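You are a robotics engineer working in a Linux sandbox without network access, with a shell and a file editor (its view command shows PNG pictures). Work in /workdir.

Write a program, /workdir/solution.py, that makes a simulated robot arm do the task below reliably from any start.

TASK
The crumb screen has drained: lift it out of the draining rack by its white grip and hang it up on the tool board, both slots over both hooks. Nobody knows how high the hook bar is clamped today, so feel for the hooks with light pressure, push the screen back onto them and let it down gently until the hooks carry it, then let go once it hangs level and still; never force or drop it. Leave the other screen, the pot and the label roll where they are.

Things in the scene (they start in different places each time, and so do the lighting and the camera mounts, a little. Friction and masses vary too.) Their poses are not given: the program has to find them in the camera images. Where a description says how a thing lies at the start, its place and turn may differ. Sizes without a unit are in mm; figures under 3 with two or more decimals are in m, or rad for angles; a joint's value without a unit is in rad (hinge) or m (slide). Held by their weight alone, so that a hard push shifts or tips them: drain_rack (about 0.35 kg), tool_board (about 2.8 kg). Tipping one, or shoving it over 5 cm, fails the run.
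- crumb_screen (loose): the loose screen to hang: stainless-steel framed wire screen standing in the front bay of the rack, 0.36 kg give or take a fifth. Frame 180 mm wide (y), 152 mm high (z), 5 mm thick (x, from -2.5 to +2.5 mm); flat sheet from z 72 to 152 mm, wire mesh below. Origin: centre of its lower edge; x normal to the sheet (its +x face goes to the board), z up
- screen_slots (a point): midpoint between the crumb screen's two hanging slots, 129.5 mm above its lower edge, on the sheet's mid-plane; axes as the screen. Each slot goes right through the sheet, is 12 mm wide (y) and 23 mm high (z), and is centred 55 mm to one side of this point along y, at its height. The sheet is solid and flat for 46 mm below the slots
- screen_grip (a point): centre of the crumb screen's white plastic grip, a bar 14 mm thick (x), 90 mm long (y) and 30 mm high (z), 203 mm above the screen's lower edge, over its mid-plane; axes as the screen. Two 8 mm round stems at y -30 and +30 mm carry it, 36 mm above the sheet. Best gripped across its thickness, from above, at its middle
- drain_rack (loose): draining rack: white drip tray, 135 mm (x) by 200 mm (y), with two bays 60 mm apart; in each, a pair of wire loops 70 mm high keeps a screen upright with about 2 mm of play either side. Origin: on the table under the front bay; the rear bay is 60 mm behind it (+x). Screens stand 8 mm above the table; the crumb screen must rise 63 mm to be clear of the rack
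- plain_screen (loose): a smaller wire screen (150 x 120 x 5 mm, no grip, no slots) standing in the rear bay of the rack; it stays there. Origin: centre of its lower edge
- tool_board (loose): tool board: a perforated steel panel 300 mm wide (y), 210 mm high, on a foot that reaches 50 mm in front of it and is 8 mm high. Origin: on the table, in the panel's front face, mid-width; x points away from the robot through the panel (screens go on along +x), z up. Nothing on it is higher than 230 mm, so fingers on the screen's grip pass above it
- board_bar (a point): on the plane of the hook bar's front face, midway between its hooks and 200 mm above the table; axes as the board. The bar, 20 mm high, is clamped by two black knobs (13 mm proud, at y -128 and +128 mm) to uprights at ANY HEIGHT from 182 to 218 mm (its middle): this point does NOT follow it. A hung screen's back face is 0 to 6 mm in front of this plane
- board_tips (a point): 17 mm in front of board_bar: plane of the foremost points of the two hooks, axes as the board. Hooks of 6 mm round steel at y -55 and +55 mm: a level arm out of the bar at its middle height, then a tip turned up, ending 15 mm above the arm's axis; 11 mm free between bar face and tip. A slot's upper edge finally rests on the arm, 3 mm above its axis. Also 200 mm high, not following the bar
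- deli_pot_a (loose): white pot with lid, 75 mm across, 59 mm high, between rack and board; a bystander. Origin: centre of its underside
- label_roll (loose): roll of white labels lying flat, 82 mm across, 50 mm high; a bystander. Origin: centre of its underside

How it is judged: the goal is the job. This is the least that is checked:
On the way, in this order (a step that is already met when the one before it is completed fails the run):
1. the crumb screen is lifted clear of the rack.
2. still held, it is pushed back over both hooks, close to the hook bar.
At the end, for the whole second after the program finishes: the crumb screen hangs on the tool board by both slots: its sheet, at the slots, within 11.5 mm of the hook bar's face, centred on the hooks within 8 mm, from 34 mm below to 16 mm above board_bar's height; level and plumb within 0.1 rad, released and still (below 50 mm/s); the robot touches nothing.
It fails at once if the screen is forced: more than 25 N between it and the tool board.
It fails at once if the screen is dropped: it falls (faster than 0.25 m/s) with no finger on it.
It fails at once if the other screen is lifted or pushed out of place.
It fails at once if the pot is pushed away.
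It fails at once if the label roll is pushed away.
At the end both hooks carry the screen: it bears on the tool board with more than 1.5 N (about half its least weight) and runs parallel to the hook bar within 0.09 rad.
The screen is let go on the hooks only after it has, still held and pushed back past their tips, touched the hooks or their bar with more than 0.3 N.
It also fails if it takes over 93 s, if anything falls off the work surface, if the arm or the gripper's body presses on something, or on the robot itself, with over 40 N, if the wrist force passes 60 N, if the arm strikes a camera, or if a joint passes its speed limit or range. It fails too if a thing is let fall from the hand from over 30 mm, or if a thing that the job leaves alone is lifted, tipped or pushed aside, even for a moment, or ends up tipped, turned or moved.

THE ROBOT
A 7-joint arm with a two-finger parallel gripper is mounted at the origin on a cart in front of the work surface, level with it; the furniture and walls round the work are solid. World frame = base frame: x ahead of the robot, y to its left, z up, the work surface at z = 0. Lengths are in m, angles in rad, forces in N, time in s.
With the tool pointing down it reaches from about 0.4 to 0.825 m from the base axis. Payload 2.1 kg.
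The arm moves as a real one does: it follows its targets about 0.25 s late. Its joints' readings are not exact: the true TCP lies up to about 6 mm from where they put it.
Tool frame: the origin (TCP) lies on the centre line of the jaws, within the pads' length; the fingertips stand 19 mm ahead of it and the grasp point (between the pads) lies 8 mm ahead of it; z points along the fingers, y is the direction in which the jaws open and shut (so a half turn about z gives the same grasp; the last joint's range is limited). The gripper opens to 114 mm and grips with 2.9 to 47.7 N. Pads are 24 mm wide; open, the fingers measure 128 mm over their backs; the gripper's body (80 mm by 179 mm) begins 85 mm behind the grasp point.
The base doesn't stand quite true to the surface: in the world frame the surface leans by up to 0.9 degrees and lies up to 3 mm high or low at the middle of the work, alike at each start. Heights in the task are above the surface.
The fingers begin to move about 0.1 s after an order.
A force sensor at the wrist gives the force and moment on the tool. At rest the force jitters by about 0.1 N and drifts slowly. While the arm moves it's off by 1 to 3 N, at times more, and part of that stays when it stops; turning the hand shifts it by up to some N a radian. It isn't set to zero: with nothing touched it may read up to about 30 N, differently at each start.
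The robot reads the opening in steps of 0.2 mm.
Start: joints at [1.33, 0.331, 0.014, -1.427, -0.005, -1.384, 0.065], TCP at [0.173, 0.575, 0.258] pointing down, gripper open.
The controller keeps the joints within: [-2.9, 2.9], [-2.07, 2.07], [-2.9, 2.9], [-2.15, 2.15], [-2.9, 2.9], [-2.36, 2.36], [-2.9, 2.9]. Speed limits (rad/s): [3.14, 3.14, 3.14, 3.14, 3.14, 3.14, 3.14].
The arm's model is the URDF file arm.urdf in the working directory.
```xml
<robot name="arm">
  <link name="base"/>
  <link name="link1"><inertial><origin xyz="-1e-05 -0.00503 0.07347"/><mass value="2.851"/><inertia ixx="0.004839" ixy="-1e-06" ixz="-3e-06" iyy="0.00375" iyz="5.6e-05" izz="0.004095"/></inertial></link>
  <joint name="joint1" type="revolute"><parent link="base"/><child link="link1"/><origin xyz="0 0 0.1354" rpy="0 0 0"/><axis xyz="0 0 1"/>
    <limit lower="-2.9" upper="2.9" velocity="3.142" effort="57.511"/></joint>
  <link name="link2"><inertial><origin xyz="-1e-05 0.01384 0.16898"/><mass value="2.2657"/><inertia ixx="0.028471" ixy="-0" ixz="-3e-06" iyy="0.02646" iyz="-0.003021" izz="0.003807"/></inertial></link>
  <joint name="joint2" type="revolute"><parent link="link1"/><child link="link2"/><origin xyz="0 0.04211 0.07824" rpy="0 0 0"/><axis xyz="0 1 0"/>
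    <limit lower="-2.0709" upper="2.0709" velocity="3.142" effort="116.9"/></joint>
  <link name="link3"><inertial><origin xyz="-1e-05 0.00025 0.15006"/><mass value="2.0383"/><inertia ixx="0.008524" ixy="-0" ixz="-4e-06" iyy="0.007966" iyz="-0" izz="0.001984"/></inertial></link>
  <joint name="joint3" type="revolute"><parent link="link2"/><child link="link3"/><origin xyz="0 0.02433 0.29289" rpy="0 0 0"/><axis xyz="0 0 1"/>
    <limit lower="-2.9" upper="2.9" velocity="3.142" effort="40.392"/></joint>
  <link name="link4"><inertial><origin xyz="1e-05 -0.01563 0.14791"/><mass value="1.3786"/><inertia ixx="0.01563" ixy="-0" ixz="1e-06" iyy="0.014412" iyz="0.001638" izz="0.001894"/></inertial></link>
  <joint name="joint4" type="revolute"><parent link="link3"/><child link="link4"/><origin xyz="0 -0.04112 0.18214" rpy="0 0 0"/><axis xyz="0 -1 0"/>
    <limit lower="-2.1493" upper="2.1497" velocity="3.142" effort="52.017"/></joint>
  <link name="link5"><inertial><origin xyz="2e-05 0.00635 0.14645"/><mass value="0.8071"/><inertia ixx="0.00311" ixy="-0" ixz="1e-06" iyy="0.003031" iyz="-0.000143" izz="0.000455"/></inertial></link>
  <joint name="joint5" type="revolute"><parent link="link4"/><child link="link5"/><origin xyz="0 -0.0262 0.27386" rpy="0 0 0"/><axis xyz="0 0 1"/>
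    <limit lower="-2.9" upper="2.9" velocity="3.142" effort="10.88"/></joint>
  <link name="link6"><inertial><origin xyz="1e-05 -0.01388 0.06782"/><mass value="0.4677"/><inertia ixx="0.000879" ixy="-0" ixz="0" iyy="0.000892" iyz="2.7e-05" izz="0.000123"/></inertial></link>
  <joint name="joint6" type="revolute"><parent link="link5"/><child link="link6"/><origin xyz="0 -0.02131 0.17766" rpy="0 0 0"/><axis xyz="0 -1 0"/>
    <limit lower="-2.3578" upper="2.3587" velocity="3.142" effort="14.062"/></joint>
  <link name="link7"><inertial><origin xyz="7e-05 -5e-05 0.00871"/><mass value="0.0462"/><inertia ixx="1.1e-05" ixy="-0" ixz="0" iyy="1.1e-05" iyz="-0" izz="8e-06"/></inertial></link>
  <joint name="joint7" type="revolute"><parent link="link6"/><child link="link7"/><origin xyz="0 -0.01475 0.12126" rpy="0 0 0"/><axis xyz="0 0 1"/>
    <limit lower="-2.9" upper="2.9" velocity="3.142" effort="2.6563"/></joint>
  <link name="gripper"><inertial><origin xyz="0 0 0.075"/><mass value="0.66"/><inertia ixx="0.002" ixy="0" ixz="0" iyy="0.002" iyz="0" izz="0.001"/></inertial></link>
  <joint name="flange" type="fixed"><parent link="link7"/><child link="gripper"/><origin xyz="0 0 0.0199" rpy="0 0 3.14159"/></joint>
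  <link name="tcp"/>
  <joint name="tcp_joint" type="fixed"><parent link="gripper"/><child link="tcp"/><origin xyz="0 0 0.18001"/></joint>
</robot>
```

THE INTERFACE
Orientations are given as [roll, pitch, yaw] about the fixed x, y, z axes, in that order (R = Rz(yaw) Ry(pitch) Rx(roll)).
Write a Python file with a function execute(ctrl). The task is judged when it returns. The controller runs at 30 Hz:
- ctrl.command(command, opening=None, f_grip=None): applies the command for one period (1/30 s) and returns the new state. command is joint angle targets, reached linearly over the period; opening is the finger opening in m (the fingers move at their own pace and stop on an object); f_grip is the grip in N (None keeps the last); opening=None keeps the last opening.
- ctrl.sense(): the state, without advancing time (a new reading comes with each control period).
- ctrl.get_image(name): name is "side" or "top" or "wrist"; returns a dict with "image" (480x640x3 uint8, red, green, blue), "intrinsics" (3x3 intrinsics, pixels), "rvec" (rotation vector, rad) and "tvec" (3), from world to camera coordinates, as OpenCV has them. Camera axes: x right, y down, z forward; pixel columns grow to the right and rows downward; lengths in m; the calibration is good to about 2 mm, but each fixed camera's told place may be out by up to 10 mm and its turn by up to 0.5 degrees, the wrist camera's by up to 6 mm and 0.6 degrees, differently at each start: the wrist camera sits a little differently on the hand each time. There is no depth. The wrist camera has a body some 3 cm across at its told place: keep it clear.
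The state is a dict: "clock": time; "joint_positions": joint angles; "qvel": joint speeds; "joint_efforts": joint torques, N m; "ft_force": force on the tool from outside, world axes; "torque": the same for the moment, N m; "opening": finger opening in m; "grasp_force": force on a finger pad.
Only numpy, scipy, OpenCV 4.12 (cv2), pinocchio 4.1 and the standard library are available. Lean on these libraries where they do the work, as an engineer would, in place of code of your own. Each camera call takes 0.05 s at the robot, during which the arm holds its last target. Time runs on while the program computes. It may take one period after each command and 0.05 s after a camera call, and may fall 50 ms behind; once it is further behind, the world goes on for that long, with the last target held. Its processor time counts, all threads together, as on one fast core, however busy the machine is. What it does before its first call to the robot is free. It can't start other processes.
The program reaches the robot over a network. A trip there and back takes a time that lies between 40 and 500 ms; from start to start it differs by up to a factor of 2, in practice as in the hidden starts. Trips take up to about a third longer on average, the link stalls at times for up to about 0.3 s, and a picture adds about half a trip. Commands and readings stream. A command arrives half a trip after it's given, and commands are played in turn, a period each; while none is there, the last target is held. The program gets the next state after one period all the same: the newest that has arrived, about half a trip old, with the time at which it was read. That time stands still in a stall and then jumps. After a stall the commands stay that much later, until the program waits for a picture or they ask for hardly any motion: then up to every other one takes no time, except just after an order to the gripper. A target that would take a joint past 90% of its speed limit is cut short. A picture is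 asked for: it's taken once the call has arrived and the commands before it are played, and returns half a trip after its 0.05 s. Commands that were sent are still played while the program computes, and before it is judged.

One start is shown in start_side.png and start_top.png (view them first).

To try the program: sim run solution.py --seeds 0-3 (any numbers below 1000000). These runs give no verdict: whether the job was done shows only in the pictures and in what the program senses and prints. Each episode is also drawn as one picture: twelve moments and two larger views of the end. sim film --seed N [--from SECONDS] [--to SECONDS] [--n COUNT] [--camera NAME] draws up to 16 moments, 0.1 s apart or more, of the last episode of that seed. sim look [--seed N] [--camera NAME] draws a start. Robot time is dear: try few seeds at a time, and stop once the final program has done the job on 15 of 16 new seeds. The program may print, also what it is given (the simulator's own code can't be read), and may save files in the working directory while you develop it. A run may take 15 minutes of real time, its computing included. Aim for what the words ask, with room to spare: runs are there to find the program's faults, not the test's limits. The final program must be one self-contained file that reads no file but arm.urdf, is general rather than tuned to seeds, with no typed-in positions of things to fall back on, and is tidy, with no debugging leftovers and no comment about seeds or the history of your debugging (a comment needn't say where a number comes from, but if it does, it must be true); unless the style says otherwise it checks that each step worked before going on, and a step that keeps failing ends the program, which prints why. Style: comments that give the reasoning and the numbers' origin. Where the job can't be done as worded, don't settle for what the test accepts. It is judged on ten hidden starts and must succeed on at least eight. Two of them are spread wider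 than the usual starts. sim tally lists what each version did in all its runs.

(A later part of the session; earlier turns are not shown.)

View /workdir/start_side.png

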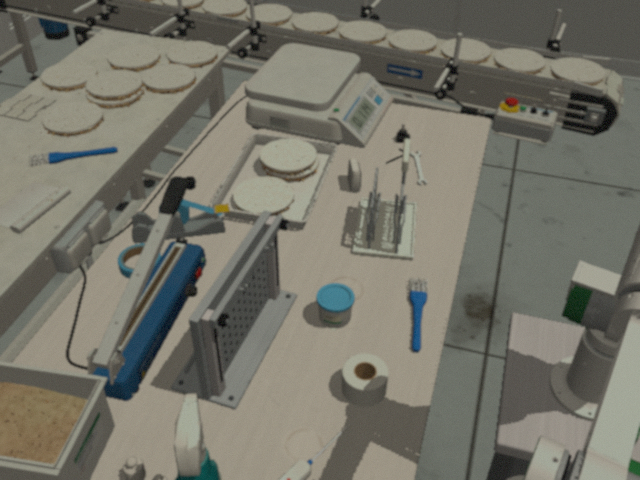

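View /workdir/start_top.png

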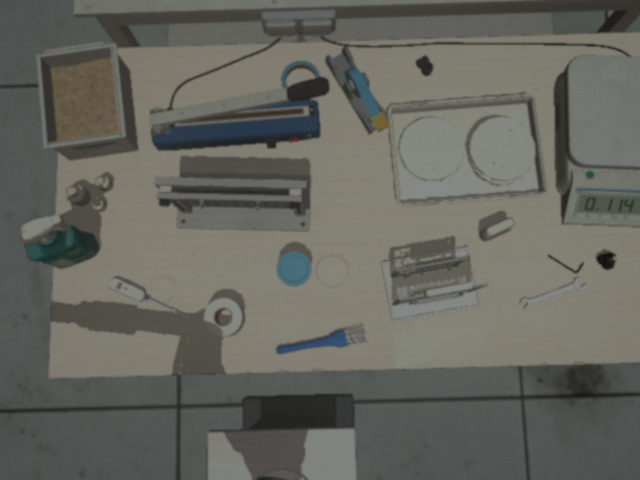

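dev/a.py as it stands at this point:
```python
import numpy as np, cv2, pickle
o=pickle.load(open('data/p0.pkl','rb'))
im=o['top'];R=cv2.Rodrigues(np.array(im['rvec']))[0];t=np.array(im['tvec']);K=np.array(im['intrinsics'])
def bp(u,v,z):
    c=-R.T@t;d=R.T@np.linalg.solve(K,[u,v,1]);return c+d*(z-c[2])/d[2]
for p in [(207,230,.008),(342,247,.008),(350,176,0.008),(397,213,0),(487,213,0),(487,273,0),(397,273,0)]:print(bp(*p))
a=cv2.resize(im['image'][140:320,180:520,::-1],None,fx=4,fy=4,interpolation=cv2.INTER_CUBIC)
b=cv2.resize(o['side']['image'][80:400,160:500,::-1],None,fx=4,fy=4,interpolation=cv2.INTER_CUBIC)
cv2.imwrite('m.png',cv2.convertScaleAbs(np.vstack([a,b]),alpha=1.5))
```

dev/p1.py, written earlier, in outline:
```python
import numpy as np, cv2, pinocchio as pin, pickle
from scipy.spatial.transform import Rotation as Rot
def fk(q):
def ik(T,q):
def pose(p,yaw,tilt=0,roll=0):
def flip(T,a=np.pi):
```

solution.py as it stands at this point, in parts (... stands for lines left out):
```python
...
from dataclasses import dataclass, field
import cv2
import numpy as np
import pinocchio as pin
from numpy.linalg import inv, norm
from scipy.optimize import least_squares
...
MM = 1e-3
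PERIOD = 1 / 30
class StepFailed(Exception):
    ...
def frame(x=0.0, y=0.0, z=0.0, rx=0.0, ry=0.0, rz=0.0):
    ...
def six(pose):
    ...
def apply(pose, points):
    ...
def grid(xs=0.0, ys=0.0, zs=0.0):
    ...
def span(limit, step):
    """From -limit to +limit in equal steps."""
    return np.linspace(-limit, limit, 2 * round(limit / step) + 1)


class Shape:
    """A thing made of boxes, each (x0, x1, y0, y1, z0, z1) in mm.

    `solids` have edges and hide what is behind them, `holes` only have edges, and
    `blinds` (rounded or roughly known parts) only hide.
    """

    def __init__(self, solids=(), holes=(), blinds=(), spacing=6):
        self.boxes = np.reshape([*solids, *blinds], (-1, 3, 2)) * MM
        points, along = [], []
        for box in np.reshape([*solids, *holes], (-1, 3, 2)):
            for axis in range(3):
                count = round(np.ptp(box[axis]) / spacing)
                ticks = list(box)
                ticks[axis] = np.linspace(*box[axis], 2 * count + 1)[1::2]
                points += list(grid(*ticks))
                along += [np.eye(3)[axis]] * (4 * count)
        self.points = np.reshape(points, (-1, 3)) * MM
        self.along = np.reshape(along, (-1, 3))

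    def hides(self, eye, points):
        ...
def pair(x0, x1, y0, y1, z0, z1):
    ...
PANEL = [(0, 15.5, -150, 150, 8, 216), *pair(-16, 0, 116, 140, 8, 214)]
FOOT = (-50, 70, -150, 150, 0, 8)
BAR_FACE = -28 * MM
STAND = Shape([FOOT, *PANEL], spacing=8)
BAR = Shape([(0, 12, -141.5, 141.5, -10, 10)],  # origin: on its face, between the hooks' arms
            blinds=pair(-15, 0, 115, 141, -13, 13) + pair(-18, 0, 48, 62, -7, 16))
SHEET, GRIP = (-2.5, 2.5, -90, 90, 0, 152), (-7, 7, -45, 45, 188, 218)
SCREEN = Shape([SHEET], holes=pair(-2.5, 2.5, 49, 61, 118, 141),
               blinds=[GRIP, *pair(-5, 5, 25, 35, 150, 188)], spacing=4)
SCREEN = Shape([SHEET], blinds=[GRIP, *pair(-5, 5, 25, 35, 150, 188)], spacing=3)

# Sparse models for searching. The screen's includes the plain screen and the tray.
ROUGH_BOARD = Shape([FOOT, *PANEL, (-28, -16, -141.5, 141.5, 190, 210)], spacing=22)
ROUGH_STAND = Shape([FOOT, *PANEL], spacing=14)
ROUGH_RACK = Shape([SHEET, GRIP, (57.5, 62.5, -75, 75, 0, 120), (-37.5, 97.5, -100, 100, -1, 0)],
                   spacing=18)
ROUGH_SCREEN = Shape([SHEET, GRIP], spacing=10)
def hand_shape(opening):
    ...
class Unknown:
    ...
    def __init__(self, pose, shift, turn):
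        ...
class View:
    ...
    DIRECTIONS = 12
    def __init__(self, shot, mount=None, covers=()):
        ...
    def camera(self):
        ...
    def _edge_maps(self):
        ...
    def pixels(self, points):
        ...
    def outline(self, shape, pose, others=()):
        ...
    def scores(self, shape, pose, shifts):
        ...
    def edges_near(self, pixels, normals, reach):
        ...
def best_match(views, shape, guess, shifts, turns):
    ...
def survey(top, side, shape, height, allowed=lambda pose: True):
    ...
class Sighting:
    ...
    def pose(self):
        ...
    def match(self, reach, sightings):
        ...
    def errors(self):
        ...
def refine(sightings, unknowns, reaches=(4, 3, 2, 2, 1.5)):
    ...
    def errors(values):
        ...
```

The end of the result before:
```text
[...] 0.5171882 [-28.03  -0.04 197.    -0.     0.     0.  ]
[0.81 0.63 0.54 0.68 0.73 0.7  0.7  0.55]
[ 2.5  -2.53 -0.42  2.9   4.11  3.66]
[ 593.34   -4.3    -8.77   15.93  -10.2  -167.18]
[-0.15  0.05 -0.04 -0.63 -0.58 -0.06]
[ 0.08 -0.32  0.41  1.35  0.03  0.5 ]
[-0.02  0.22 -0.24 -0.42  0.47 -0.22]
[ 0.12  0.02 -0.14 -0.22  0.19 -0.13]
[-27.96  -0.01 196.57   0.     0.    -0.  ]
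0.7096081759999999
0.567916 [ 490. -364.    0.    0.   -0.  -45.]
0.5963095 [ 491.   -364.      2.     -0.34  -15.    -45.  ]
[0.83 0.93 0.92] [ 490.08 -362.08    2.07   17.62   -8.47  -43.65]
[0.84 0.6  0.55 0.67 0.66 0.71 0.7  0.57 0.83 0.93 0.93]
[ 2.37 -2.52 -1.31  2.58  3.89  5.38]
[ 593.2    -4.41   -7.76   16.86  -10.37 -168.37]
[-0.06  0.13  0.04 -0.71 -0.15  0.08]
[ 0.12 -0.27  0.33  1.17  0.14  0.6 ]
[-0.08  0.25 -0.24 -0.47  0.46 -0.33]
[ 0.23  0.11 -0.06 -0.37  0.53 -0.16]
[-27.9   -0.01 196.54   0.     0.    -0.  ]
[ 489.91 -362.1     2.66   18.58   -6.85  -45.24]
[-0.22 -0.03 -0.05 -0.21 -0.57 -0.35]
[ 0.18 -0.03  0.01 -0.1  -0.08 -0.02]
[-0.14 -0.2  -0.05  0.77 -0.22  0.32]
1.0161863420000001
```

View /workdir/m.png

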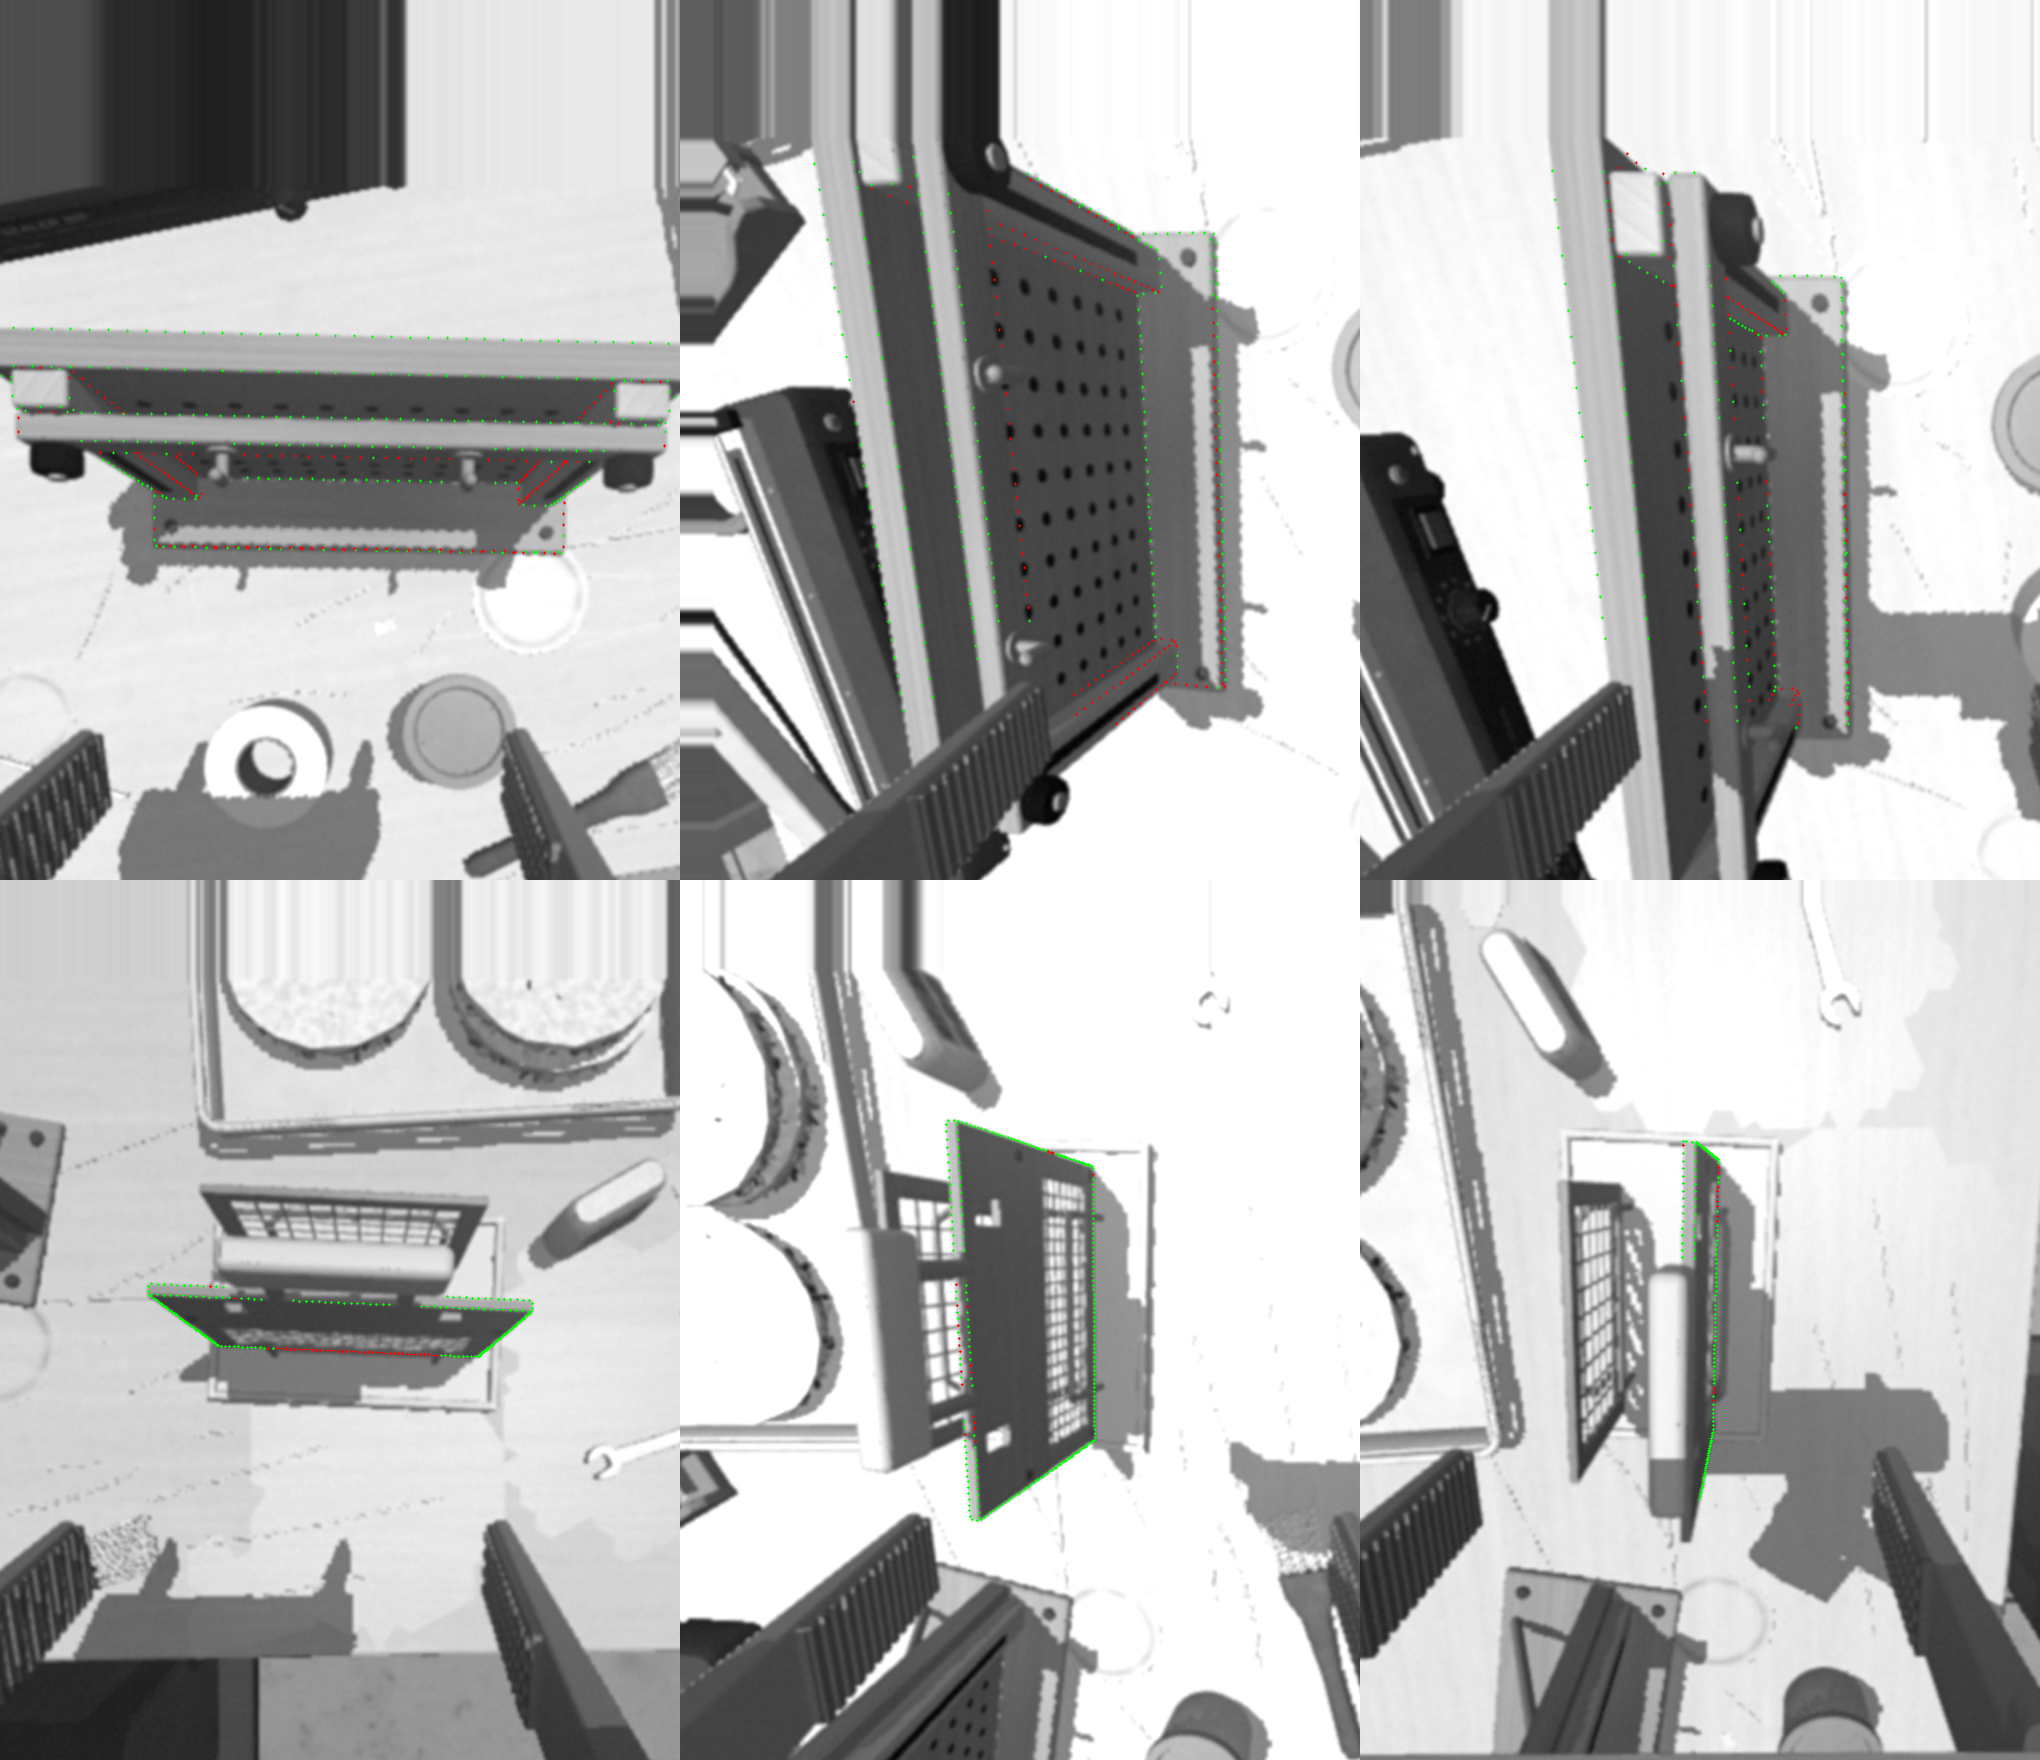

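```bash
cd /workdir; python3 - <<'E'
s=open('solution.py').read()
s=s.replace('''SCREEN = Shape([SHEET], holes=pair(-2.5, 2.5, 49, 61, 118, 141),
               blinds=[GRIP, *pair(-5, 5, 25, 35, 150, 188)], spacing=4)
''','')
s=s.replace('''    `solids` have edges and hide what is behind them, `holes` only have edges, and
    `blinds` (rounded or roughly known parts) only hide.''','''    `solids` have edges and hide what is behind them; `blinds` (rounded or roughly known
    parts) only hide.''').replace("solids=(), holes=(), ","solids=(), ").replace("[*solids, *holes]","solids")
open('dev/part1.py','w').write(s)
E
cat > dev/part2.py <<'E'


# ----------------------------------------------------------------------- arm

WIDE_OPEN = 114 * MM


class Arm:
    """Straight-line tool moves, readings and wrist pictures, over a link with delay."""

    def __init__(self, ctrl):
        self.model = pin.buildModelFromUrdf("arm.urdf")
        self.data = self.model.createData()
        self.tcp = self.model.getFrameId("tcp")
        # The wrist camera's told mount is out by up to 6 mm and 0.6 degrees.
        self.mount = Unknown(np.eye(4), 3.5 * MM, 0.005)
        self.ctrl = ctrl
        self.state = ctrl.sense()
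        self.joints = np.array(self.state["joint_positions"])  # the last target sent

    def forward(self, joints):
        pin.framesForwardKinematics(self.model, self.data, np.asarray(joints))
        return self.data.oMf[self.tcp].homogeneous.copy()

    def inverse(self, pose):
        """Joints for a tool pose, or None. The spare joint 3 goes to zero: elbow straight up."""
        joints = self.joints.copy()
        spare = 0.9 * joints[2]
        for _ in range(60):
            now = self.forward(joints)
            error = np.r_[pose[:3, 3] - now[:3, 3], pin.log3(pose[:3, :3] @ now[:3, :3].T),
                          spare - joints[2]]
            if norm(error) < 1e-6:
                return joints if (abs(joints) < self.model.upperPositionLimit - 0.03).all() else None
            jacobian = pin.computeFrameJacobian(self.model, self.data, joints, self.tcp,
                                                pin.LOCAL_WORLD_ALIGNED)
            change = np.linalg.lstsq(np.vstack([jacobian, np.eye(7)[2]]), error, rcond=1e-4)[0]
            joints += change * min(1, 0.2 / norm(change))
        return None

    @property
    def target(self):
        return self.forward(self.joints)

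    @property
    def pose(self):
        """Tool pose at the time of the newest reading."""
        return self.forward(self.state["joint_positions"])

    def step(self, pose=None, **gripper):
        """One control period: towards a tool pose, or holding the last target."""
        if pose is not None:
            joints = self.inverse(pose)
            if joints is None:
                raise StepFailed(f"the arm cannot reach {pose[:3, 3].round(3)}")
            self.joints = joints
        self.state = self.ctrl.command(self.joints, **gripper)

    def move(self, goal, speed=0.25, watch=None):
        """Minimum-jerk move at a mean speed; `watch` is called at each step."""
        start = self.target
        way = six(inv(start) @ goal)
        seconds = max(norm(way[:3]) / speed, norm(way[3:]) / 0.8, 0.7)
        for s in np.linspace(0, 1, round(seconds / PERIOD) + 1)[1:]:
            self.step(start @ frame(*way * s ** 3 * (10 - 15 * s + 6 * s * s)))
            if watch:
                watch()

    def wait_for(self, condition, seconds, lasting=4):
        """Hold still until the condition is true in several readings running; False if never."""
        count = 0
        for _ in range(round(seconds / PERIOD)):
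            clock = self.state["clock"]
            self.step()
            if self.state["clock"] > clock:  # in a stall the old reading is repeated
                count = count + 1 if condition() else 0
            if count >= lasting:
                return True
        return False

    def settle(self):
        """Wait until the readings show the arm at rest on its target."""
        def arrived():
            return (norm(self.state["joint_positions"] - self.joints) < 0.003
                    and norm(self.state["qvel"]) < 0.015)
        if not self.wait_for(arrived, 4):
            raise StepFailed("the arm does not come to rest on its target")

    @property
    def wrench(self):
        return np.concatenate([self.state["ft_force"], self.state["torque"]])

    def mean_wrench(self, count=10):
        readings = {}
        while len(readings) < count:
            self.step()
            readings[self.state["clock"]] = self.wrench
        return np.mean(list(readings.values()), axis=0)

    def look(self):
        """A wrist picture at rest."""
        self.settle()
        hand = hand_shape(self.state["opening"]), self.target
        return View(self.ctrl.get_image("wrist"), self.mount, [hand])

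    def look_from(self, pose):
        """A wrist picture from a tool pose, raised if the elbow cannot fold that far."""
        for rise in np.arange(0, 0.15, 0.02):
            if self.inverse(frame(z=rise - 0.02) @ pose) is not None:
                break
        self.move(frame(z=rise) @ pose)
        return self.look()


def hand_down(x, y, z, turn=0.0, tilt=0.0):
    """Tool pose in a thing's frame: fingers down, jaws closing along its x.

    Unturned, the camera is on the robot's side of a held screen and the last joint has the
    most room. `turn` is about the fingers, `tilt` swings them towards +x.
    """
    return frame(x, y, z, ry=-tilt) @ frame(rz=turn - np.pi / 2) @ frame(rx=np.pi)


# ------------------------------------------------------------- finding things

def require(condition, complaint):
    if not condition:
        raise StepFailed(complaint)


def find_roughly(ctrl):
    """Board and screen poses from the fixed cameras."""
    top, side = View(ctrl.get_image("top")), View(ctrl.get_image("side"))
    score, board = survey(top, side, ROUGH_BOARD, 0)
    require(score > 0.25, "the fixed cameras do not show the tool board")
    # The board's long parallel edges can pass for the screens', so its place is left out.
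    score, screen = survey(top, side, ROUGH_RACK, 8 * MM,
                           lambda pose: (abs((inv(board) @ pose)[:2, 3]) > [0.1, 0.17]).any())
    require(score > 0.25, "the fixed cameras do not show the screen in its rack")
    return board, screen


class Scene:
    """What the wrist pictures so far say about the board, its bar and the screen."""

    def __init__(self, arm):
        self.arm = arm
        self.sightings = []
        self.board = self.bar = None

    def fit(self, new, unknowns, what):
        """Fit everything to all pictures; keep the new sightings if they fit well."""
        sightings = new + self.sightings
        slacks = list(dict.fromkeys(sighting.view.slack for sighting in sightings))
        shares = refine(sightings, [self.arm.mount, self.board, self.bar, *unknowns, *slacks],
                        (2, 2, 1.5))[:len(new)]
        print(what, np.round(shares, 2))
        # Shadows and faces of equal shade hide up to half the edges of a right fit.
        require(np.mean(shares) > 0.45, f"the wrist pictures do not match {what}")
        return new

    def board_sightings(self, view):
        return [Sighting(view, STAND, [self.board]), Sighting(view, BAR, [self.board, self.bar])]

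    def measure_board(self, rough):
        """Look at the board while the hand makes a half turn, which exposes the mount's error."""
        views = [self.arm.look_from(rough @ hand_down(*place)) for place in
                 [(-0.15, -0.02, 0.30, np.pi, 0.3),
                  (-0.16, 0.02, 0.29, np.pi / 2, 0.45),
                  (-0.14, 0.02, 0.30, 0.0, 0.25)]]
        # The surface leans by up to 0.9 degrees.
        self.board = Unknown(rough, [0.02, 0.02, 0.005], [0.012, 0.012, 0.05])
        near = span(32 * MM, 2 * MM)
        for view in views:
            # Until the mount is known the views disagree, so each is first fitted alone
            # and starts the joint fit with all of its disagreement in its slack.
            _, pose = best_match([view], ROUGH_STAND, rough, grid(near, near, span(16 * MM, 4 * MM)),
                                 grid(zs=span(0.06, 0.015)))
            alone = Unknown(pose, 0.01, 0.012)
            refine([Sighting(view, STAND, [alone])], [alone])
            view.slack.pose = inv(view.camera) @ rough @ inv(alone.pose) @ view.camera
        refine([Sighting(view, STAND, [self.board]) for view in views],
               [self.arm.mount, self.board, *(view.slack for view in views)], (2, 2))
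        heights = grid(zs=span(20 * MM, MM)) @ self.board.pose[:3, :3].T
        _, bar = best_match(views, BAR, self.board.pose @ frame(BAR_FACE, 0, 0.2), heights, grid())
        self.bar = Unknown(inv(self.board.pose) @ bar, [0.2 * MM, 0.1 * MM, 0.02], 1e-4)
        self.sightings = self.fit([s for view in views for s in self.board_sightings(view)],
                                  [], "the tool board")

    def measure_screen(self, rough):
        """Pose of the screen in the rack, where it may lean by 4 mm of play in 62 mm."""
        views = [self.arm.look_from(rough @ hand_down(*place)) for place in
                 [(-0.11, 0.04, 0.28, 0.0, 0.2), (-0.035, 0.04, 0.28)]]
        near, close = span(32 * MM, 2 * MM), span(8 * MM, MM)
        _, pose = best_match(views, ROUGH_RACK, rough, grid(near, near, span(16 * MM, 4 * MM)),
                             grid(zs=span(0.06, 0.02)))
        _, pose = best_match(views, ROUGH_SCREEN, pose, grid(close, close, span(4 * MM, 2 * MM)),
                             grid(0, span(0.075, 0.015), span(0.03, 0.015)))
        screen = Unknown(pose, 0.01, [0.012, 0.04, 0.04])
        sightings = [Sighting(view, SCREEN, [screen]) for view in views]
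        refine(sightings, [screen])
        self.fit(sightings, [screen], "the screen in its rack")
        return screen.pose

    def measure_hold(self):
        """Screen pose in the tool frame, from a picture that shows the board as well.

        What error is left in the mount then shifts both alike and drops out.
        """
        view = self.arm.look()
        tool, = [Unknown(self.arm.target, 0, 0)]
        slip = Unknown(np.eye(4), 1.5 * MM, 0.01)
        held = Sighting(view, SCREEN, [tool, slip, Unknown(inv(GRASP), 0, 0)])
        sightings = [held, *self.board_sightings(view)]
        view.slack.spread *= 2  # the arm now carries a load
        refine(sightings, [slip, view.slack], (6, 4, 3, 2))
        self.fit(sightings, [slip], "the held screen before the board")
        print("slip", six(slip.pose) * 1e3, "slack", six(view.slack.pose) * 1e3)
        return slip.pose @ inv(GRASP)


# ------------------------------------------------------------------ handling

# The fingertips, 19 mm beyond the TCP, end at the grip's lower edge (188 mm): the pads
# cover its whole height and stay above everything on the board.
GRASP = hand_down(0, 0, 207 * MM)
GRIP_THICKNESS = 14 * MM
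HALF_OPEN = 50 * MM
FIRM_GRIP = 40.0


def holding(arm):
    return abs(arm.state["opening"] - GRIP_THICKNESS) < 3 * MM and arm.state["grasp_force"] > 2


def take_screen(arm, screen):
    """Grip the screen and draw it out along its own plane; returns its weight."""
    arm.step(opening=HALF_OPEN, f_grip=10.0)
    arm.move(screen @ frame(z=55 * MM) @ GRASP, 0.1)
    arm.move(screen @ GRASP, 0.05)
    arm.step(opening=24 * MM)
    arm.settle()
    empty = arm.mean_wrench()
    for opening in np.linspace(24 * MM, 10 * MM, 15):
        arm.step(opening=opening)
    arm.step(opening=0.0, f_grip=FIRM_GRIP)
    require(arm.wait_for(lambda: holding(arm), 3, lasting=8), "the fingers did not close on the grip")
    arm.move(screen @ frame(z=75 * MM) @ GRASP, 0.04)
    arm.move(frame(z=70 * MM) @ arm.target, 0.08)
    arm.settle()
    weight = (empty - arm.mean_wrench())[2]
    print("weight", weight)
    require(holding(arm) and 1.5 < weight < 6, f"what was lifted weighs {weight:.1f} N")
    return weight


SLOTS = frame(2.5 * MM, 0, 129.5 * MM)
TIPS = -17 * MM
ENTRY = 6 * MM
SEATED = -8.5 * MM


def execute(ctrl):
    np.set_printoptions(precision=2, suppress=True, linewidth=160)
    arm = Arm(ctrl)
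    board, screen = find_roughly(ctrl)
    scene = Scene(arm)
    scene.measure_board(board)
    screen = scene.measure_screen(screen)
    print(arm.state["clock"], six(arm.mount.pose) * 1e3, six(scene.board.pose) * 1e3, six(scene.bar.pose) * 1e3, six(screen) * 1e3)
    weight = take_screen(arm, screen)
    bar = scene.board.pose @ scene.bar.pose
    before = bar @ frame(TIPS - 20 * MM, 0, ENTRY + 25 * MM) @ inv(SLOTS) @ GRASP
    arm.move(frame(z=arm.target[2, 3] - before[2, 3]) @ before, 0.18)
    arm.move(before, 0.07)
    slots = scene.measure_hold() @ SLOTS
    bar = scene.board.pose @ scene.bar.pose
    ctrl.note = bar, slots
    tool = lambda p: bar @ frame(*p) @ inv(slots)
    at = np.array([TIPS - 4 * MM, 0, ENTRY + 12 * MM])
    arm.move(tool(at), 0.02); arm.settle(); zero = arm.mean_wrench()
    ctrl.mark = len(ctrl.log)
    F = lambda: bar[:3, :3].T @ (arm.wrench - zero)[:3]
    def creep(d, v, stop):
        while not stop():
            at[:] += np.array(d) * v * PERIOD; arm.step(tool(at))
        arm.mean_wrench(25)
    creep([1, 0, 0], 1.5 * MM, lambda: F()[0] < -1.0 or at[0] > TIPS + 5 * MM)
    creep([0, 0, -1], 3 * MM, lambda: at[2] < ENTRY)
    creep([1, 0, 0], 2.5 * MM, lambda: F()[0] < -1.2 or at[0] > 2 * MM)
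    creep([-1, 0, 0], 3 * MM, lambda: at[0] < -3 * MM)
    creep([0, 0, -1], 4 * MM, lambda: at[2] < SEATED + 4 * MM)
    creep([0, 0, -1], 0.8 * MM, lambda: at[2] < SEATED - 4 * MM or F()[2] > 2)
    arm.step(f_grip=3); arm.mean_wrench(30)
    arm.step(opening=0.03); arm.mean_wrench(30)
    arm.move(frame(z=0.07) @ arm.target, 0.05)
    arm.look()
E
cat > dev/wrap.py <<'E'

class _Rec:
    def __init__(s,c):s.c=c;s.log=[];s.shots=[];s.note=None;s.mark=0
    def sense(s):return s.c.sense()
    def command(s,q,**k):
        r=s.c.command(q,**k);s.log.append((np.array(q),k,r));return r
    def get_image(s,n):
        r=s.c.get_image(n);s.shots.append((n,r,len(s.log)));return r
_execute=execute
def execute(ctrl):
    import pickle
    r=_Rec(ctrl)
    try:_execute(r)
    finally:
        k='%d'%(abs(r.shots[0][1]['tvec'][0])*1e6);print('log',k)
        pickle.dump((r.log,r.shots,r.note,r.mark),open(f'data/run_{k}.pkl','wb'))
E
cat > dev/tl.py <<'E'
import sys,pickle,numpy as np;sys.path[:0]=['dev']
from p1 import fk
np.set_printoptions(precision=2,suppress=True,linewidth=170,floatmode='fixed',sign=' ')
log,shots,(bar,slots),mark=pickle.load(open(sys.argv[1],'rb'))
W=np.array([np.r_[s['ft_force'],s['torque']] for _,_,s in log]);W-=W[mark-10:mark].mean(0);R=bar[:3,:3]
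P=lambda q:(np.linalg.inv(bar)@fk(q)@slots)[:3,3]*1e3
n=int(sys.argv[2])
for i in range(mark-10,len(log),n):
    q,k,s=log[i];w=W[i:i+3].mean(0);print('%.2f'%s['clock'],P(q)[::2],P(s['joint_positions']),R.T@w[:3],R.T@w[3:]/.27,'%.1f %.1f'%(s['opening']*1e3,s['grasp_force']))
E
cat dev/part1.py dev/part2.py dev/wrap.py > dev/t.py; sim run dev/t.py --seeds 1; python3 dev/tl.py data/run_*.pkl 6
```

```text
seed 1: ran (54.04 s, 1.92 s of it while the program computed)
  peaks (forces smoothed over 0.04 s; joint_speed as a share of its limit): {'wrist_N': 30.35, 'joint_speed': 0.54}
  printed:
    the tool board [0.61 0.7  0.63 0.74 0.61 0.77]
    the screen in its rack [0.93 0.81]
    16.7333 [ 2.14 -2.03 -2.22  4.07  3.59  1.53] [ 592.48   -3.65   -5.02   14.35  -14.7  -166.11] [-28.04  -0.01 196.7   -0.     0.     0.  ] [ 490.28 -362.15    3.36   15.31   -6.18  -42.54]
    weight 4.08074255040482
    the held screen before the board [0.99 0.76 0.57]
    slip [ 0.53  0.23 -0.09 -3.   -5.72 -2.22] slack [ 0.44  0.06  0.44 -0.42 -0.29  0.69]
    log 87803
seed 1 drawn, picture: /workdir/pics/film_17_1.png
1 run
30.79 [-21.00  18.00] [-21.22  -0.01  18.14] [-0.04 -0.05  0.04] [ 0.01 -0.00 -0.01] 13.9 40.0
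30.96 [-21.00  18.00] [-21.05  -0.01  18.06] [ 0.02 -0.00 -0.06] [ 0.00  0.00  0.01] 13.9 40.0
31.20 [-20.85  18.00] [-21.01  -0.01  18.02] [-0.02  0.03 -0.01] [-0.01 -0.03 -0.02] 13.9 40.0
31.38 [-20.55  18.00] [-21.00  -0.01  18.01] [ 0.04  0.02  0.04] [ 0.01 -0.01 -0.01] 13.9 40.0
31.59 [-20.25  18.00] [-20.87   0.02  17.97] [-0.07 -0.00 -0.07] [-0.03 -0.01 -0.03] 13.9 40.0
31.77 [-19.95  18.00] [-20.57   0.09  18.03] [-0.12  0.01  0.03] [-0.04  0.01 -0.01] 13.9 40.0
32.00 [-19.65  18.00] [-20.18   0.05  18.01] [-0.13 -0.03 -0.01] [-0.03 -0.01  0.00] 13.9 40.0
32.19 [-19.35  18.00] [-19.84   0.00  18.00] [-0.21 -0.08  0.02] [ 0.01 -0.03 -0.00] 13.9 40.0
32.38 [-19.05  18.00] [-19.55   0.03  18.00] [-0.18  0.06  0.02] [-0.01  0.02  0.01] 13.9 40.0
32.58 [-18.75  18.00] [-19.36   0.01  18.00] [-0.22 -0.08  0.08] [-0.02 -0.01 -0.02] 13.9 40.0
32.78 [-18.45  18.00] [-19.09   0.01  18.00] [-0.26 -0.10  0.07] [ 0.00  0.01  0.02] 13.9 40.0
33.00 [-18.15  18.00] [-18.78   0.01  18.00] [-0.23 -0.09  0.09] [-0.01 -0.03  0.01] 13.9 40.0
33.20 [-17.85  18.00] [-18.50   0.01  18.00] [-0.16 -0.16  0.07] [-0.01 -0.02 -0.00] 13.9 40.0
33.40 [-17.55  18.00] [-18.19   0.01  18.00] [-0.24 -0.09  0.06] [-0.04 -0.03 -0.03] 13.9 40.0
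33.59 [-17.25  18.00] [-17.91   0.01  18.00] [-0.27 -0.06  0.04] [-0.01 -0.02 -0.02] 13.9 40.0
33.77 [-16.95  18.00] [-17.64   0.01  18.00] [-0.13 -0.03 -0.03] [-0.00 -0.04 -0.01] 13.9 40.0
34.00 [-16.65  18.00] [-17.28   0.00  18.00] [-0.09 -0.18 -0.07] [ 0.02  0.01  0.03] 13.9 40.0
34.18 [-16.35  18.00] [-17.07   0.00  17.99] [-0.23 -0.13 -0.00] [-0.02  0.11  0.02] 13.9 40.0
34.39 [-16.05  18.00] [-16.97   0.00  17.94] [-0.58 -0.14  0.08] [ 0.00  0.44 -0.01] 13.9 40.0
34.59 [-15.75  18.00] [-16.89   0.01  17.88] [-1.08 -0.16  0.31] [-0.04  0.96 -0.01] 13.9 40.0
34.77 [-15.70  18.00] [-16.82   0.01  17.84] [-1.47 -0.18  0.29] [-0.05  1.43  0.00] 13.9 40.0
35.00 [-15.70  18.00] [-16.72   0.02  17.81] [-2.09 -0.27  0.52] [-0.07  2.09 -0.03] 13.9 40.0
35.18 [-15.70  18.00] [-16.68   0.01  17.81] [-2.51 -0.17  0.51] [ 0.01  2.52 -0.03] 13.9 40.0
35.40 [-15.70  18.00] [-16.60   0.01  17.81] [-3.19 -0.13  0.72] [-0.03  3.20 -0.04] 13.9 40.0
35.60 [-15.70  17.70] [-16.53   0.01  17.81] [-3.60 -0.16  0.83] [-0.06  3.71  0.04] 13.9 40.0
35.79 [-15.70  17.10] [-16.48   0.01  17.80] [-4.22 -0.09  0.99] [-0.01  4.29  0.07] 13.9 40.0
36.00 [-15.70  16.50] [-16.38  -0.00  17.74] [-5.01 -0.15  1.23] [-0.02  5.20  0.12] 13.9 40.1
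36.19 [-15.70  15.90] [-16.28   0.01  17.62] [-5.69 -0.20  1.38] [-0.13  5.88  0.14] 13.9 40.1
36.40 [-15.70  15.30] [-16.20   0.03  17.48] [-6.19 -0.39  1.49] [-0.22  6.42  0.12] 13.9 40.1
36.59 [-15.70  14.70] [-16.13   0.06  17.36] [-6.66 -0.44  1.52] [-0.29  6.89  0.15] 13.9 40.1
36.79 [-15.70  14.10] [-16.03   0.09  17.22] [-6.95 -0.57  1.43] [-0.36  7.16  0.13] 13.9 40.1
36.99 [-15.70  13.50] [-14.46   0.30  17.13] [-5.68 -0.45  1.39] [-0.32  6.00  0.03] 13.9 40.1
37.20 [-15.70  12.90] [-14.42   0.36  16.74] [-5.88 -0.28  1.43] [-0.23  6.19 -0.01] 13.9 40.1
37.38 [-15.70  12.30] [-14.40   0.41  16.22] [-5.75 -0.08  1.41] [-0.15  6.17 -0.05] 13.9 40.1
37.59 [-15.70  11.70] [-14.36   0.46  15.54] [-5.68 -0.01  1.25] [-0.08  6.09 -0.04] 13.9 40.1
37.80 [-15.70  11.10] [-14.26   0.49  14.75] [-5.34  0.05  0.44] [-0.07  5.78 -0.04] 13.9 40.1
37.99 [-15.70  10.50] [-13.63   0.53  13.49] [-3.32 -0.05 -2.90] [-0.13  3.42 -0.09] 13.9 40.0
38.20 [-15.70   9.90] [-12.09   0.41  12.15] [-0.24  0.20 -2.07] [ 0.59  0.47 -0.13] 13.9 40.0
38.38 [-15.70   9.30] [-12.80  -0.24  11.75] [ 0.04 -0.07  0.14] [-0.06  0.03  0.01] 13.9 40.0
38.58 [-15.70   8.70] [-14.28  -0.69  10.62] [ 0.13  0.09  0.09] [-0.02  0.01  0.01] 13.9 40.0
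38.79 [-15.70   8.10] [-15.35  -0.53   9.65] [ 0.18 -0.08  0.27] [ 0.03  0.01 -0.01] 13.9 40.0
38.92 [-15.70   7.50] [-15.74  -0.55   9.25] [-0.09 -0.06  0.09] [-0.08  0.04  0.07] 13.9 40.0
39.18 [-15.70   6.90] [-15.65  -0.42   8.57] [ 0.03  0.08  0.25] [-0.06 -0.01 -0.01] 13.9 40.0
39.38 [-15.70   6.30] [-15.65  -0.40   8.31] [ 0.12  0.05  0.23] [-0.00  0.00  0.02] 13.9 40.0
39.58 [-15.70   5.90] [-15.63  -0.39   8.02] [ 0.12 -0.03  0.22] [-0.02 -0.03  0.01] 13.9 40.0
39.79 [-15.70   5.90] [-15.66  -0.37   7.18] [-0.03  0.05  0.13] [-0.03  0.00 -0.01] 13.9 40.0
40.00 [-15.70   5.90] [-15.65  -0.37   6.45] [-0.01 -0.12  0.08] [-0.01 -0.01 -0.01] 13.9 40.0
40.19 [-15.70   5.90] [-15.69  -0.18   6.02] [ 0.02 -0.04  0.17] [-0.04 -0.04 -0.01] 13.9 40.0
40.38 [-15.70   5.90] [-15.70  -0.07   5.93] [ 0.01 -0.09  0.21] [-0.02 -0.01 -0.01] 13.9 40.0
40.58 [-15.28   5.90] [-15.70  -0.04   5.91] [-0.02 -0.06  0.16] [-0.01  0.01 -0.01] 13.9 40.0
40.77 [-14.78   5.90] [-15.70  -0.04   5.89] [-0.07 -0.04  0.24] [-0.04 -0.01 -0.00] 13.9 40.0
40.99 [-14.28   5.90] [-15.72  -0.05   5.51] [ 0.06  0.05  0.22] [-0.05 -0.01  0.02] 13.9 40.0
41.20 [-13.78   5.90] [-15.74  -0.06   4.96] [ 0.10 -0.13  0.26] [-0.03 -0.02  0.01] 13.9 40.0
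41.35 [-13.28   5.90] [-15.76  -0.07   4.56] [-0.07 -0.06  0.38] [-0.06  0.00  0.00] 13.9 40.0
41.60 [-12.78   5.90] [-14.50   0.24   5.34] [-0.09 -0.08 -0.02] [-0.04  0.06 -0.01] 13.9 40.0
41.80 [-12.28   5.90] [-13.85   0.41   5.71] [-0.45 -0.29  0.42] [-0.06  0.28  0.03] 13.9 40.0
41.99 [-11.78   5.90] [-13.44   0.42   5.85] [-0.85  0.14  0.74] [ 0.13  0.74  0.06] 13.9 40.0
42.20 [-11.37   5.90] [-12.99   0.22   6.01] [-1.45 -0.00  1.69] [ 0.26  1.38  0.21] 13.9 40.0
42.39 [-11.37   5.90] [-12.59   0.12   6.13] [-2.08  0.03  2.76] [ 0.36  1.92  0.28] 13.9 40.0
42.60 [-11.37   5.90] [-10.61   0.10   6.60] [-0.53 -0.10  2.83] [ 0.51  0.37  0.06] 13.9 40.0
42.79 [-11.37   5.90] [-10.57   0.08   6.51] [-0.72 -0.04  3.60] [ 0.69  0.53  0.08] 13.9 40.0
42.98 [-11.37   5.90] [-10.59   0.06   6.48] [-0.56  0.12  4.03] [ 0.79  0.38  0.09] 13.9 40.0
43.17 [-11.37   5.90] [-10.61   0.05   6.46] [-0.37  0.13  4.33] [ 0.79  0.17  0.02] 13.9 40.0
43.40 [-11.37   5.90] [-10.64   0.04   6.45] [-0.26  0.08  4.55] [ 0.83 -0.02 -0.00] 13.9 40.0
43.59 [-11.37   5.90] [-10.64   0.04   6.44] [-0.17  0.10  4.71] [ 0.88 -0.04 -0.03] 13.9 40.0
43.79 [-11.37   5.90] [-10.64   0.04   6.43] [-0.09  0.07  4.76] [ 0.87 -0.03 -0.01] 13.9 40.0
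43.98 [-11.37   5.37] [-10.64   0.04   6.42] [-0.15  0.03  4.85] [ 0.90 -0.03  0.00] 13.9 40.0
44.18 [-11.37   4.57] [-10.64   0.04   6.42] [-0.25  0.08  5.04] [ 0.89 -0.02 -0.01] 13.9 40.0
44.40 [-11.37   3.77] [-10.64   0.02   6.35] [-0.28  0.17  6.74] [ 1.00  0.03 -0.03] 13.9 40.0
44.59 [-11.37   2.97] [-10.64  -0.01   6.18] [-0.26  0.30 10.12] [ 1.25  0.08  0.03] 13.9 40.0
44.80 [-11.37   2.17] [-10.62  -0.02   6.08] [-0.78  0.40 12.13] [ 1.29  0.57 -0.01] 13.9 40.0
44.98 [-11.37   1.37] [-10.58  -0.03   6.00] [-1.48  0.34 14.49] [ 1.34  1.19 -0.00] 13.9 40.0
45.20 [-11.37   0.57] [-10.53  -0.03   5.90] [-2.22  0.44 17.06] [ 1.35  1.85 -0.04] 13.9 40.0
45.40 [-11.37  -0.23] [-10.49  -0.04   5.82] [-2.84  0.42 19.34] [ 1.39  2.51  0.00] 13.9 40.0
45.59 [-11.37  -1.03] [-10.45  -0.04   5.75] [-3.44  0.46 21.62] [ 1.44  3.12 -0.04] 13.9 40.0
45.77 [-11.37  -1.83] [-10.42  -0.04   5.68] [-4.08  0.53 23.90] [ 1.46  3.71 -0.04] 13.9 40.0
46.00 [-11.37  -2.63] [-10.38  -0.05   5.59] [-4.89  0.62 26.42] [ 1.50  4.42 -0.01] 13.9 40.0
46.18 [-11.37  -3.43] [-10.34  -0.05   5.53] [-5.47  0.66 28.36] [ 1.60  4.97 -0.04] 13.9 40.0
46.38 [-11.37  -4.23] [-10.30  -0.06   5.47] [-6.19  0.76 30.54] [ 1.60  5.60 -0.07] 13.9 40.0
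46.59 [-11.37  -4.63] [-10.27  -0.05   5.42] [-6.74  0.74 32.23] [ 1.57  6.12 -0.07] 13.9 40.0
46.79 [-11.37  -4.63] [-10.23  -0.06   5.38] [-7.28  0.76 33.20] [ 1.51  6.66 -0.07] 13.9 40.0
47.00 [-11.37  -4.63] [-10.21  -0.05   5.38] [-7.44  0.72 33.33] [ 1.51  6.84 -0.08] 13.9 40.1
47.17 [-11.37  -4.63] [-10.21  -0.05   5.37] [-7.47  0.69 33.36] [ 1.47  6.84 -0.07] 13.9 40.1
47.40 [-11.37  -4.63] [-10.20  -0.05   5.38] [-7.48  0.71 33.34] [ 1.46  6.86 -0.06] 13.9 40.1
47.57 [-11.37  -4.63] [-10.20  -0.05   5.38] [-7.43  0.73 33.35] [ 1.50  6.86 -0.07] 13.9 40.1
47.79 [-11.37  -4.63] [-10.20  -0.05   5.38] [-7.42  0.76 33.33] [ 1.49  6.82 -0.08] 13.9 40.1
47.98 [-11.37  -4.63] [-10.20  -0.05   5.38] [-7.36  0.76 33.29] [ 1.50  6.83 -0.07] 13.9 40.1
48.19 [-11.37  -4.63] [-10.20  -0.05   5.38] [-7.41  0.73 33.35] [ 1.45  6.85 -0.06] 13.9 40.1
48.35 [-11.37  -4.63] [-10.20  -0.05   5.38] [-3.33  0.62 18.20] [ 0.71  2.82 -0.00] 13.9 40.1
48.58 [-11.37  -4.63] [-8.02 -0.46 -2.87] [ 0.08 -0.27  9.03] [-0.12 -0.11  0.04] 14.1 3.0
48.77 [-11.37  -4.63] [-8.99 -0.49 -3.34] [ 0.16 -0.14  9.04] [-0.08 -0.12  0.09] 13.9 3.0
48.99 [-11.37  -4.63] [-9.22 -0.50 -3.46] [ 0.07 -0.18  9.44] [-0.10 -0.14  0.13] 13.9 3.0
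49.20 [-11.37  -4.63] [-9.22 -0.49 -3.46] [ 0.15 -0.16  9.43] [-0.10 -0.12  0.11] 13.9 3.0
49.39 [-11.37  -4.63] [-9.21 -0.50 -3.46] [ 0.16 -0.25  9.43] [-0.09 -0.15  0.13] 13.9 3.0
49.60 [-11.37  -4.63] [-10.97  -0.23  -5.57] [-0.27 -0.21  3.83] [-0.07 -0.10  0.03] 20.4 0.0
49.78 [-11.37  -4.63] [-13.37  -0.77  -6.16] [ 0.29 -0.30  4.14] [-0.08 -0.10  0.02] 29.8 0.0
49.99 [-11.37  -4.63] [-13.48  -0.63  -6.19] [ 0.15 -0.21  4.12] [-0.07 -0.06 -0.01] 30.0 0.0
50.18 [-11.37  -4.63] [-13.48  -0.59  -6.19] [ 0.13 -0.25  4.14] [-0.07 -0.10  0.01] 30.0 0.0
50.38 [-11.36  -4.11] [-13.48  -0.59  -6.19] [ 0.10 -0.30  4.27] [-0.07 -0.07 -0.00] 30.0 0.0
50.58 [-11.28   1.76] [-13.53  -0.39  -6.20] [ 0.16 -0.30  4.33] [-0.07 -0.10  0.04] 30.0 0.0
50.79 [-11.11  15.32] [-13.73  -0.31  -6.20] [ 0.21 -0.15  4.19] [-0.11 -0.07  0.02] 30.0 0.0
50.99 [-10.87  33.48] [-13.73  -0.23  -2.70] [-0.12 -0.14  3.81] [-0.06 -0.09  0.02] 30.0 0.0
51.20 [-10.65  50.66] [-11.89   0.35  11.70] [ 0.05  0.29  3.40] [-0.04 -0.10  0.02] 30.0 0.0
51.38 [-10.50  61.79] [-11.06   0.58  27.45] [ 0.25 -0.04  4.01] [-0.06 -0.08  0.01] 30.0 0.0
51.60 [-10.46  65.28] [-10.58   0.96  46.86] [ 0.07 -0.15  4.13] [-0.03 -0.06  0.01] 30.0 0.0
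51.80 [-10.46  65.35] [-10.45   1.16  58.76] [ 0.15 -0.14  4.28] [-0.05 -0.10 -0.01] 30.0 0.0
52.00 [-10.46  65.35] [-10.49   1.22  63.80] [-0.10 -0.25  3.90] [-0.06 -0.08  0.04] 30.0 0.0
52.15 [-10.46  65.35] [-10.54   1.23  64.81] [ 0.06 -0.21  3.85] [-0.04 -0.09 -0.01] 30.0 0.0
```

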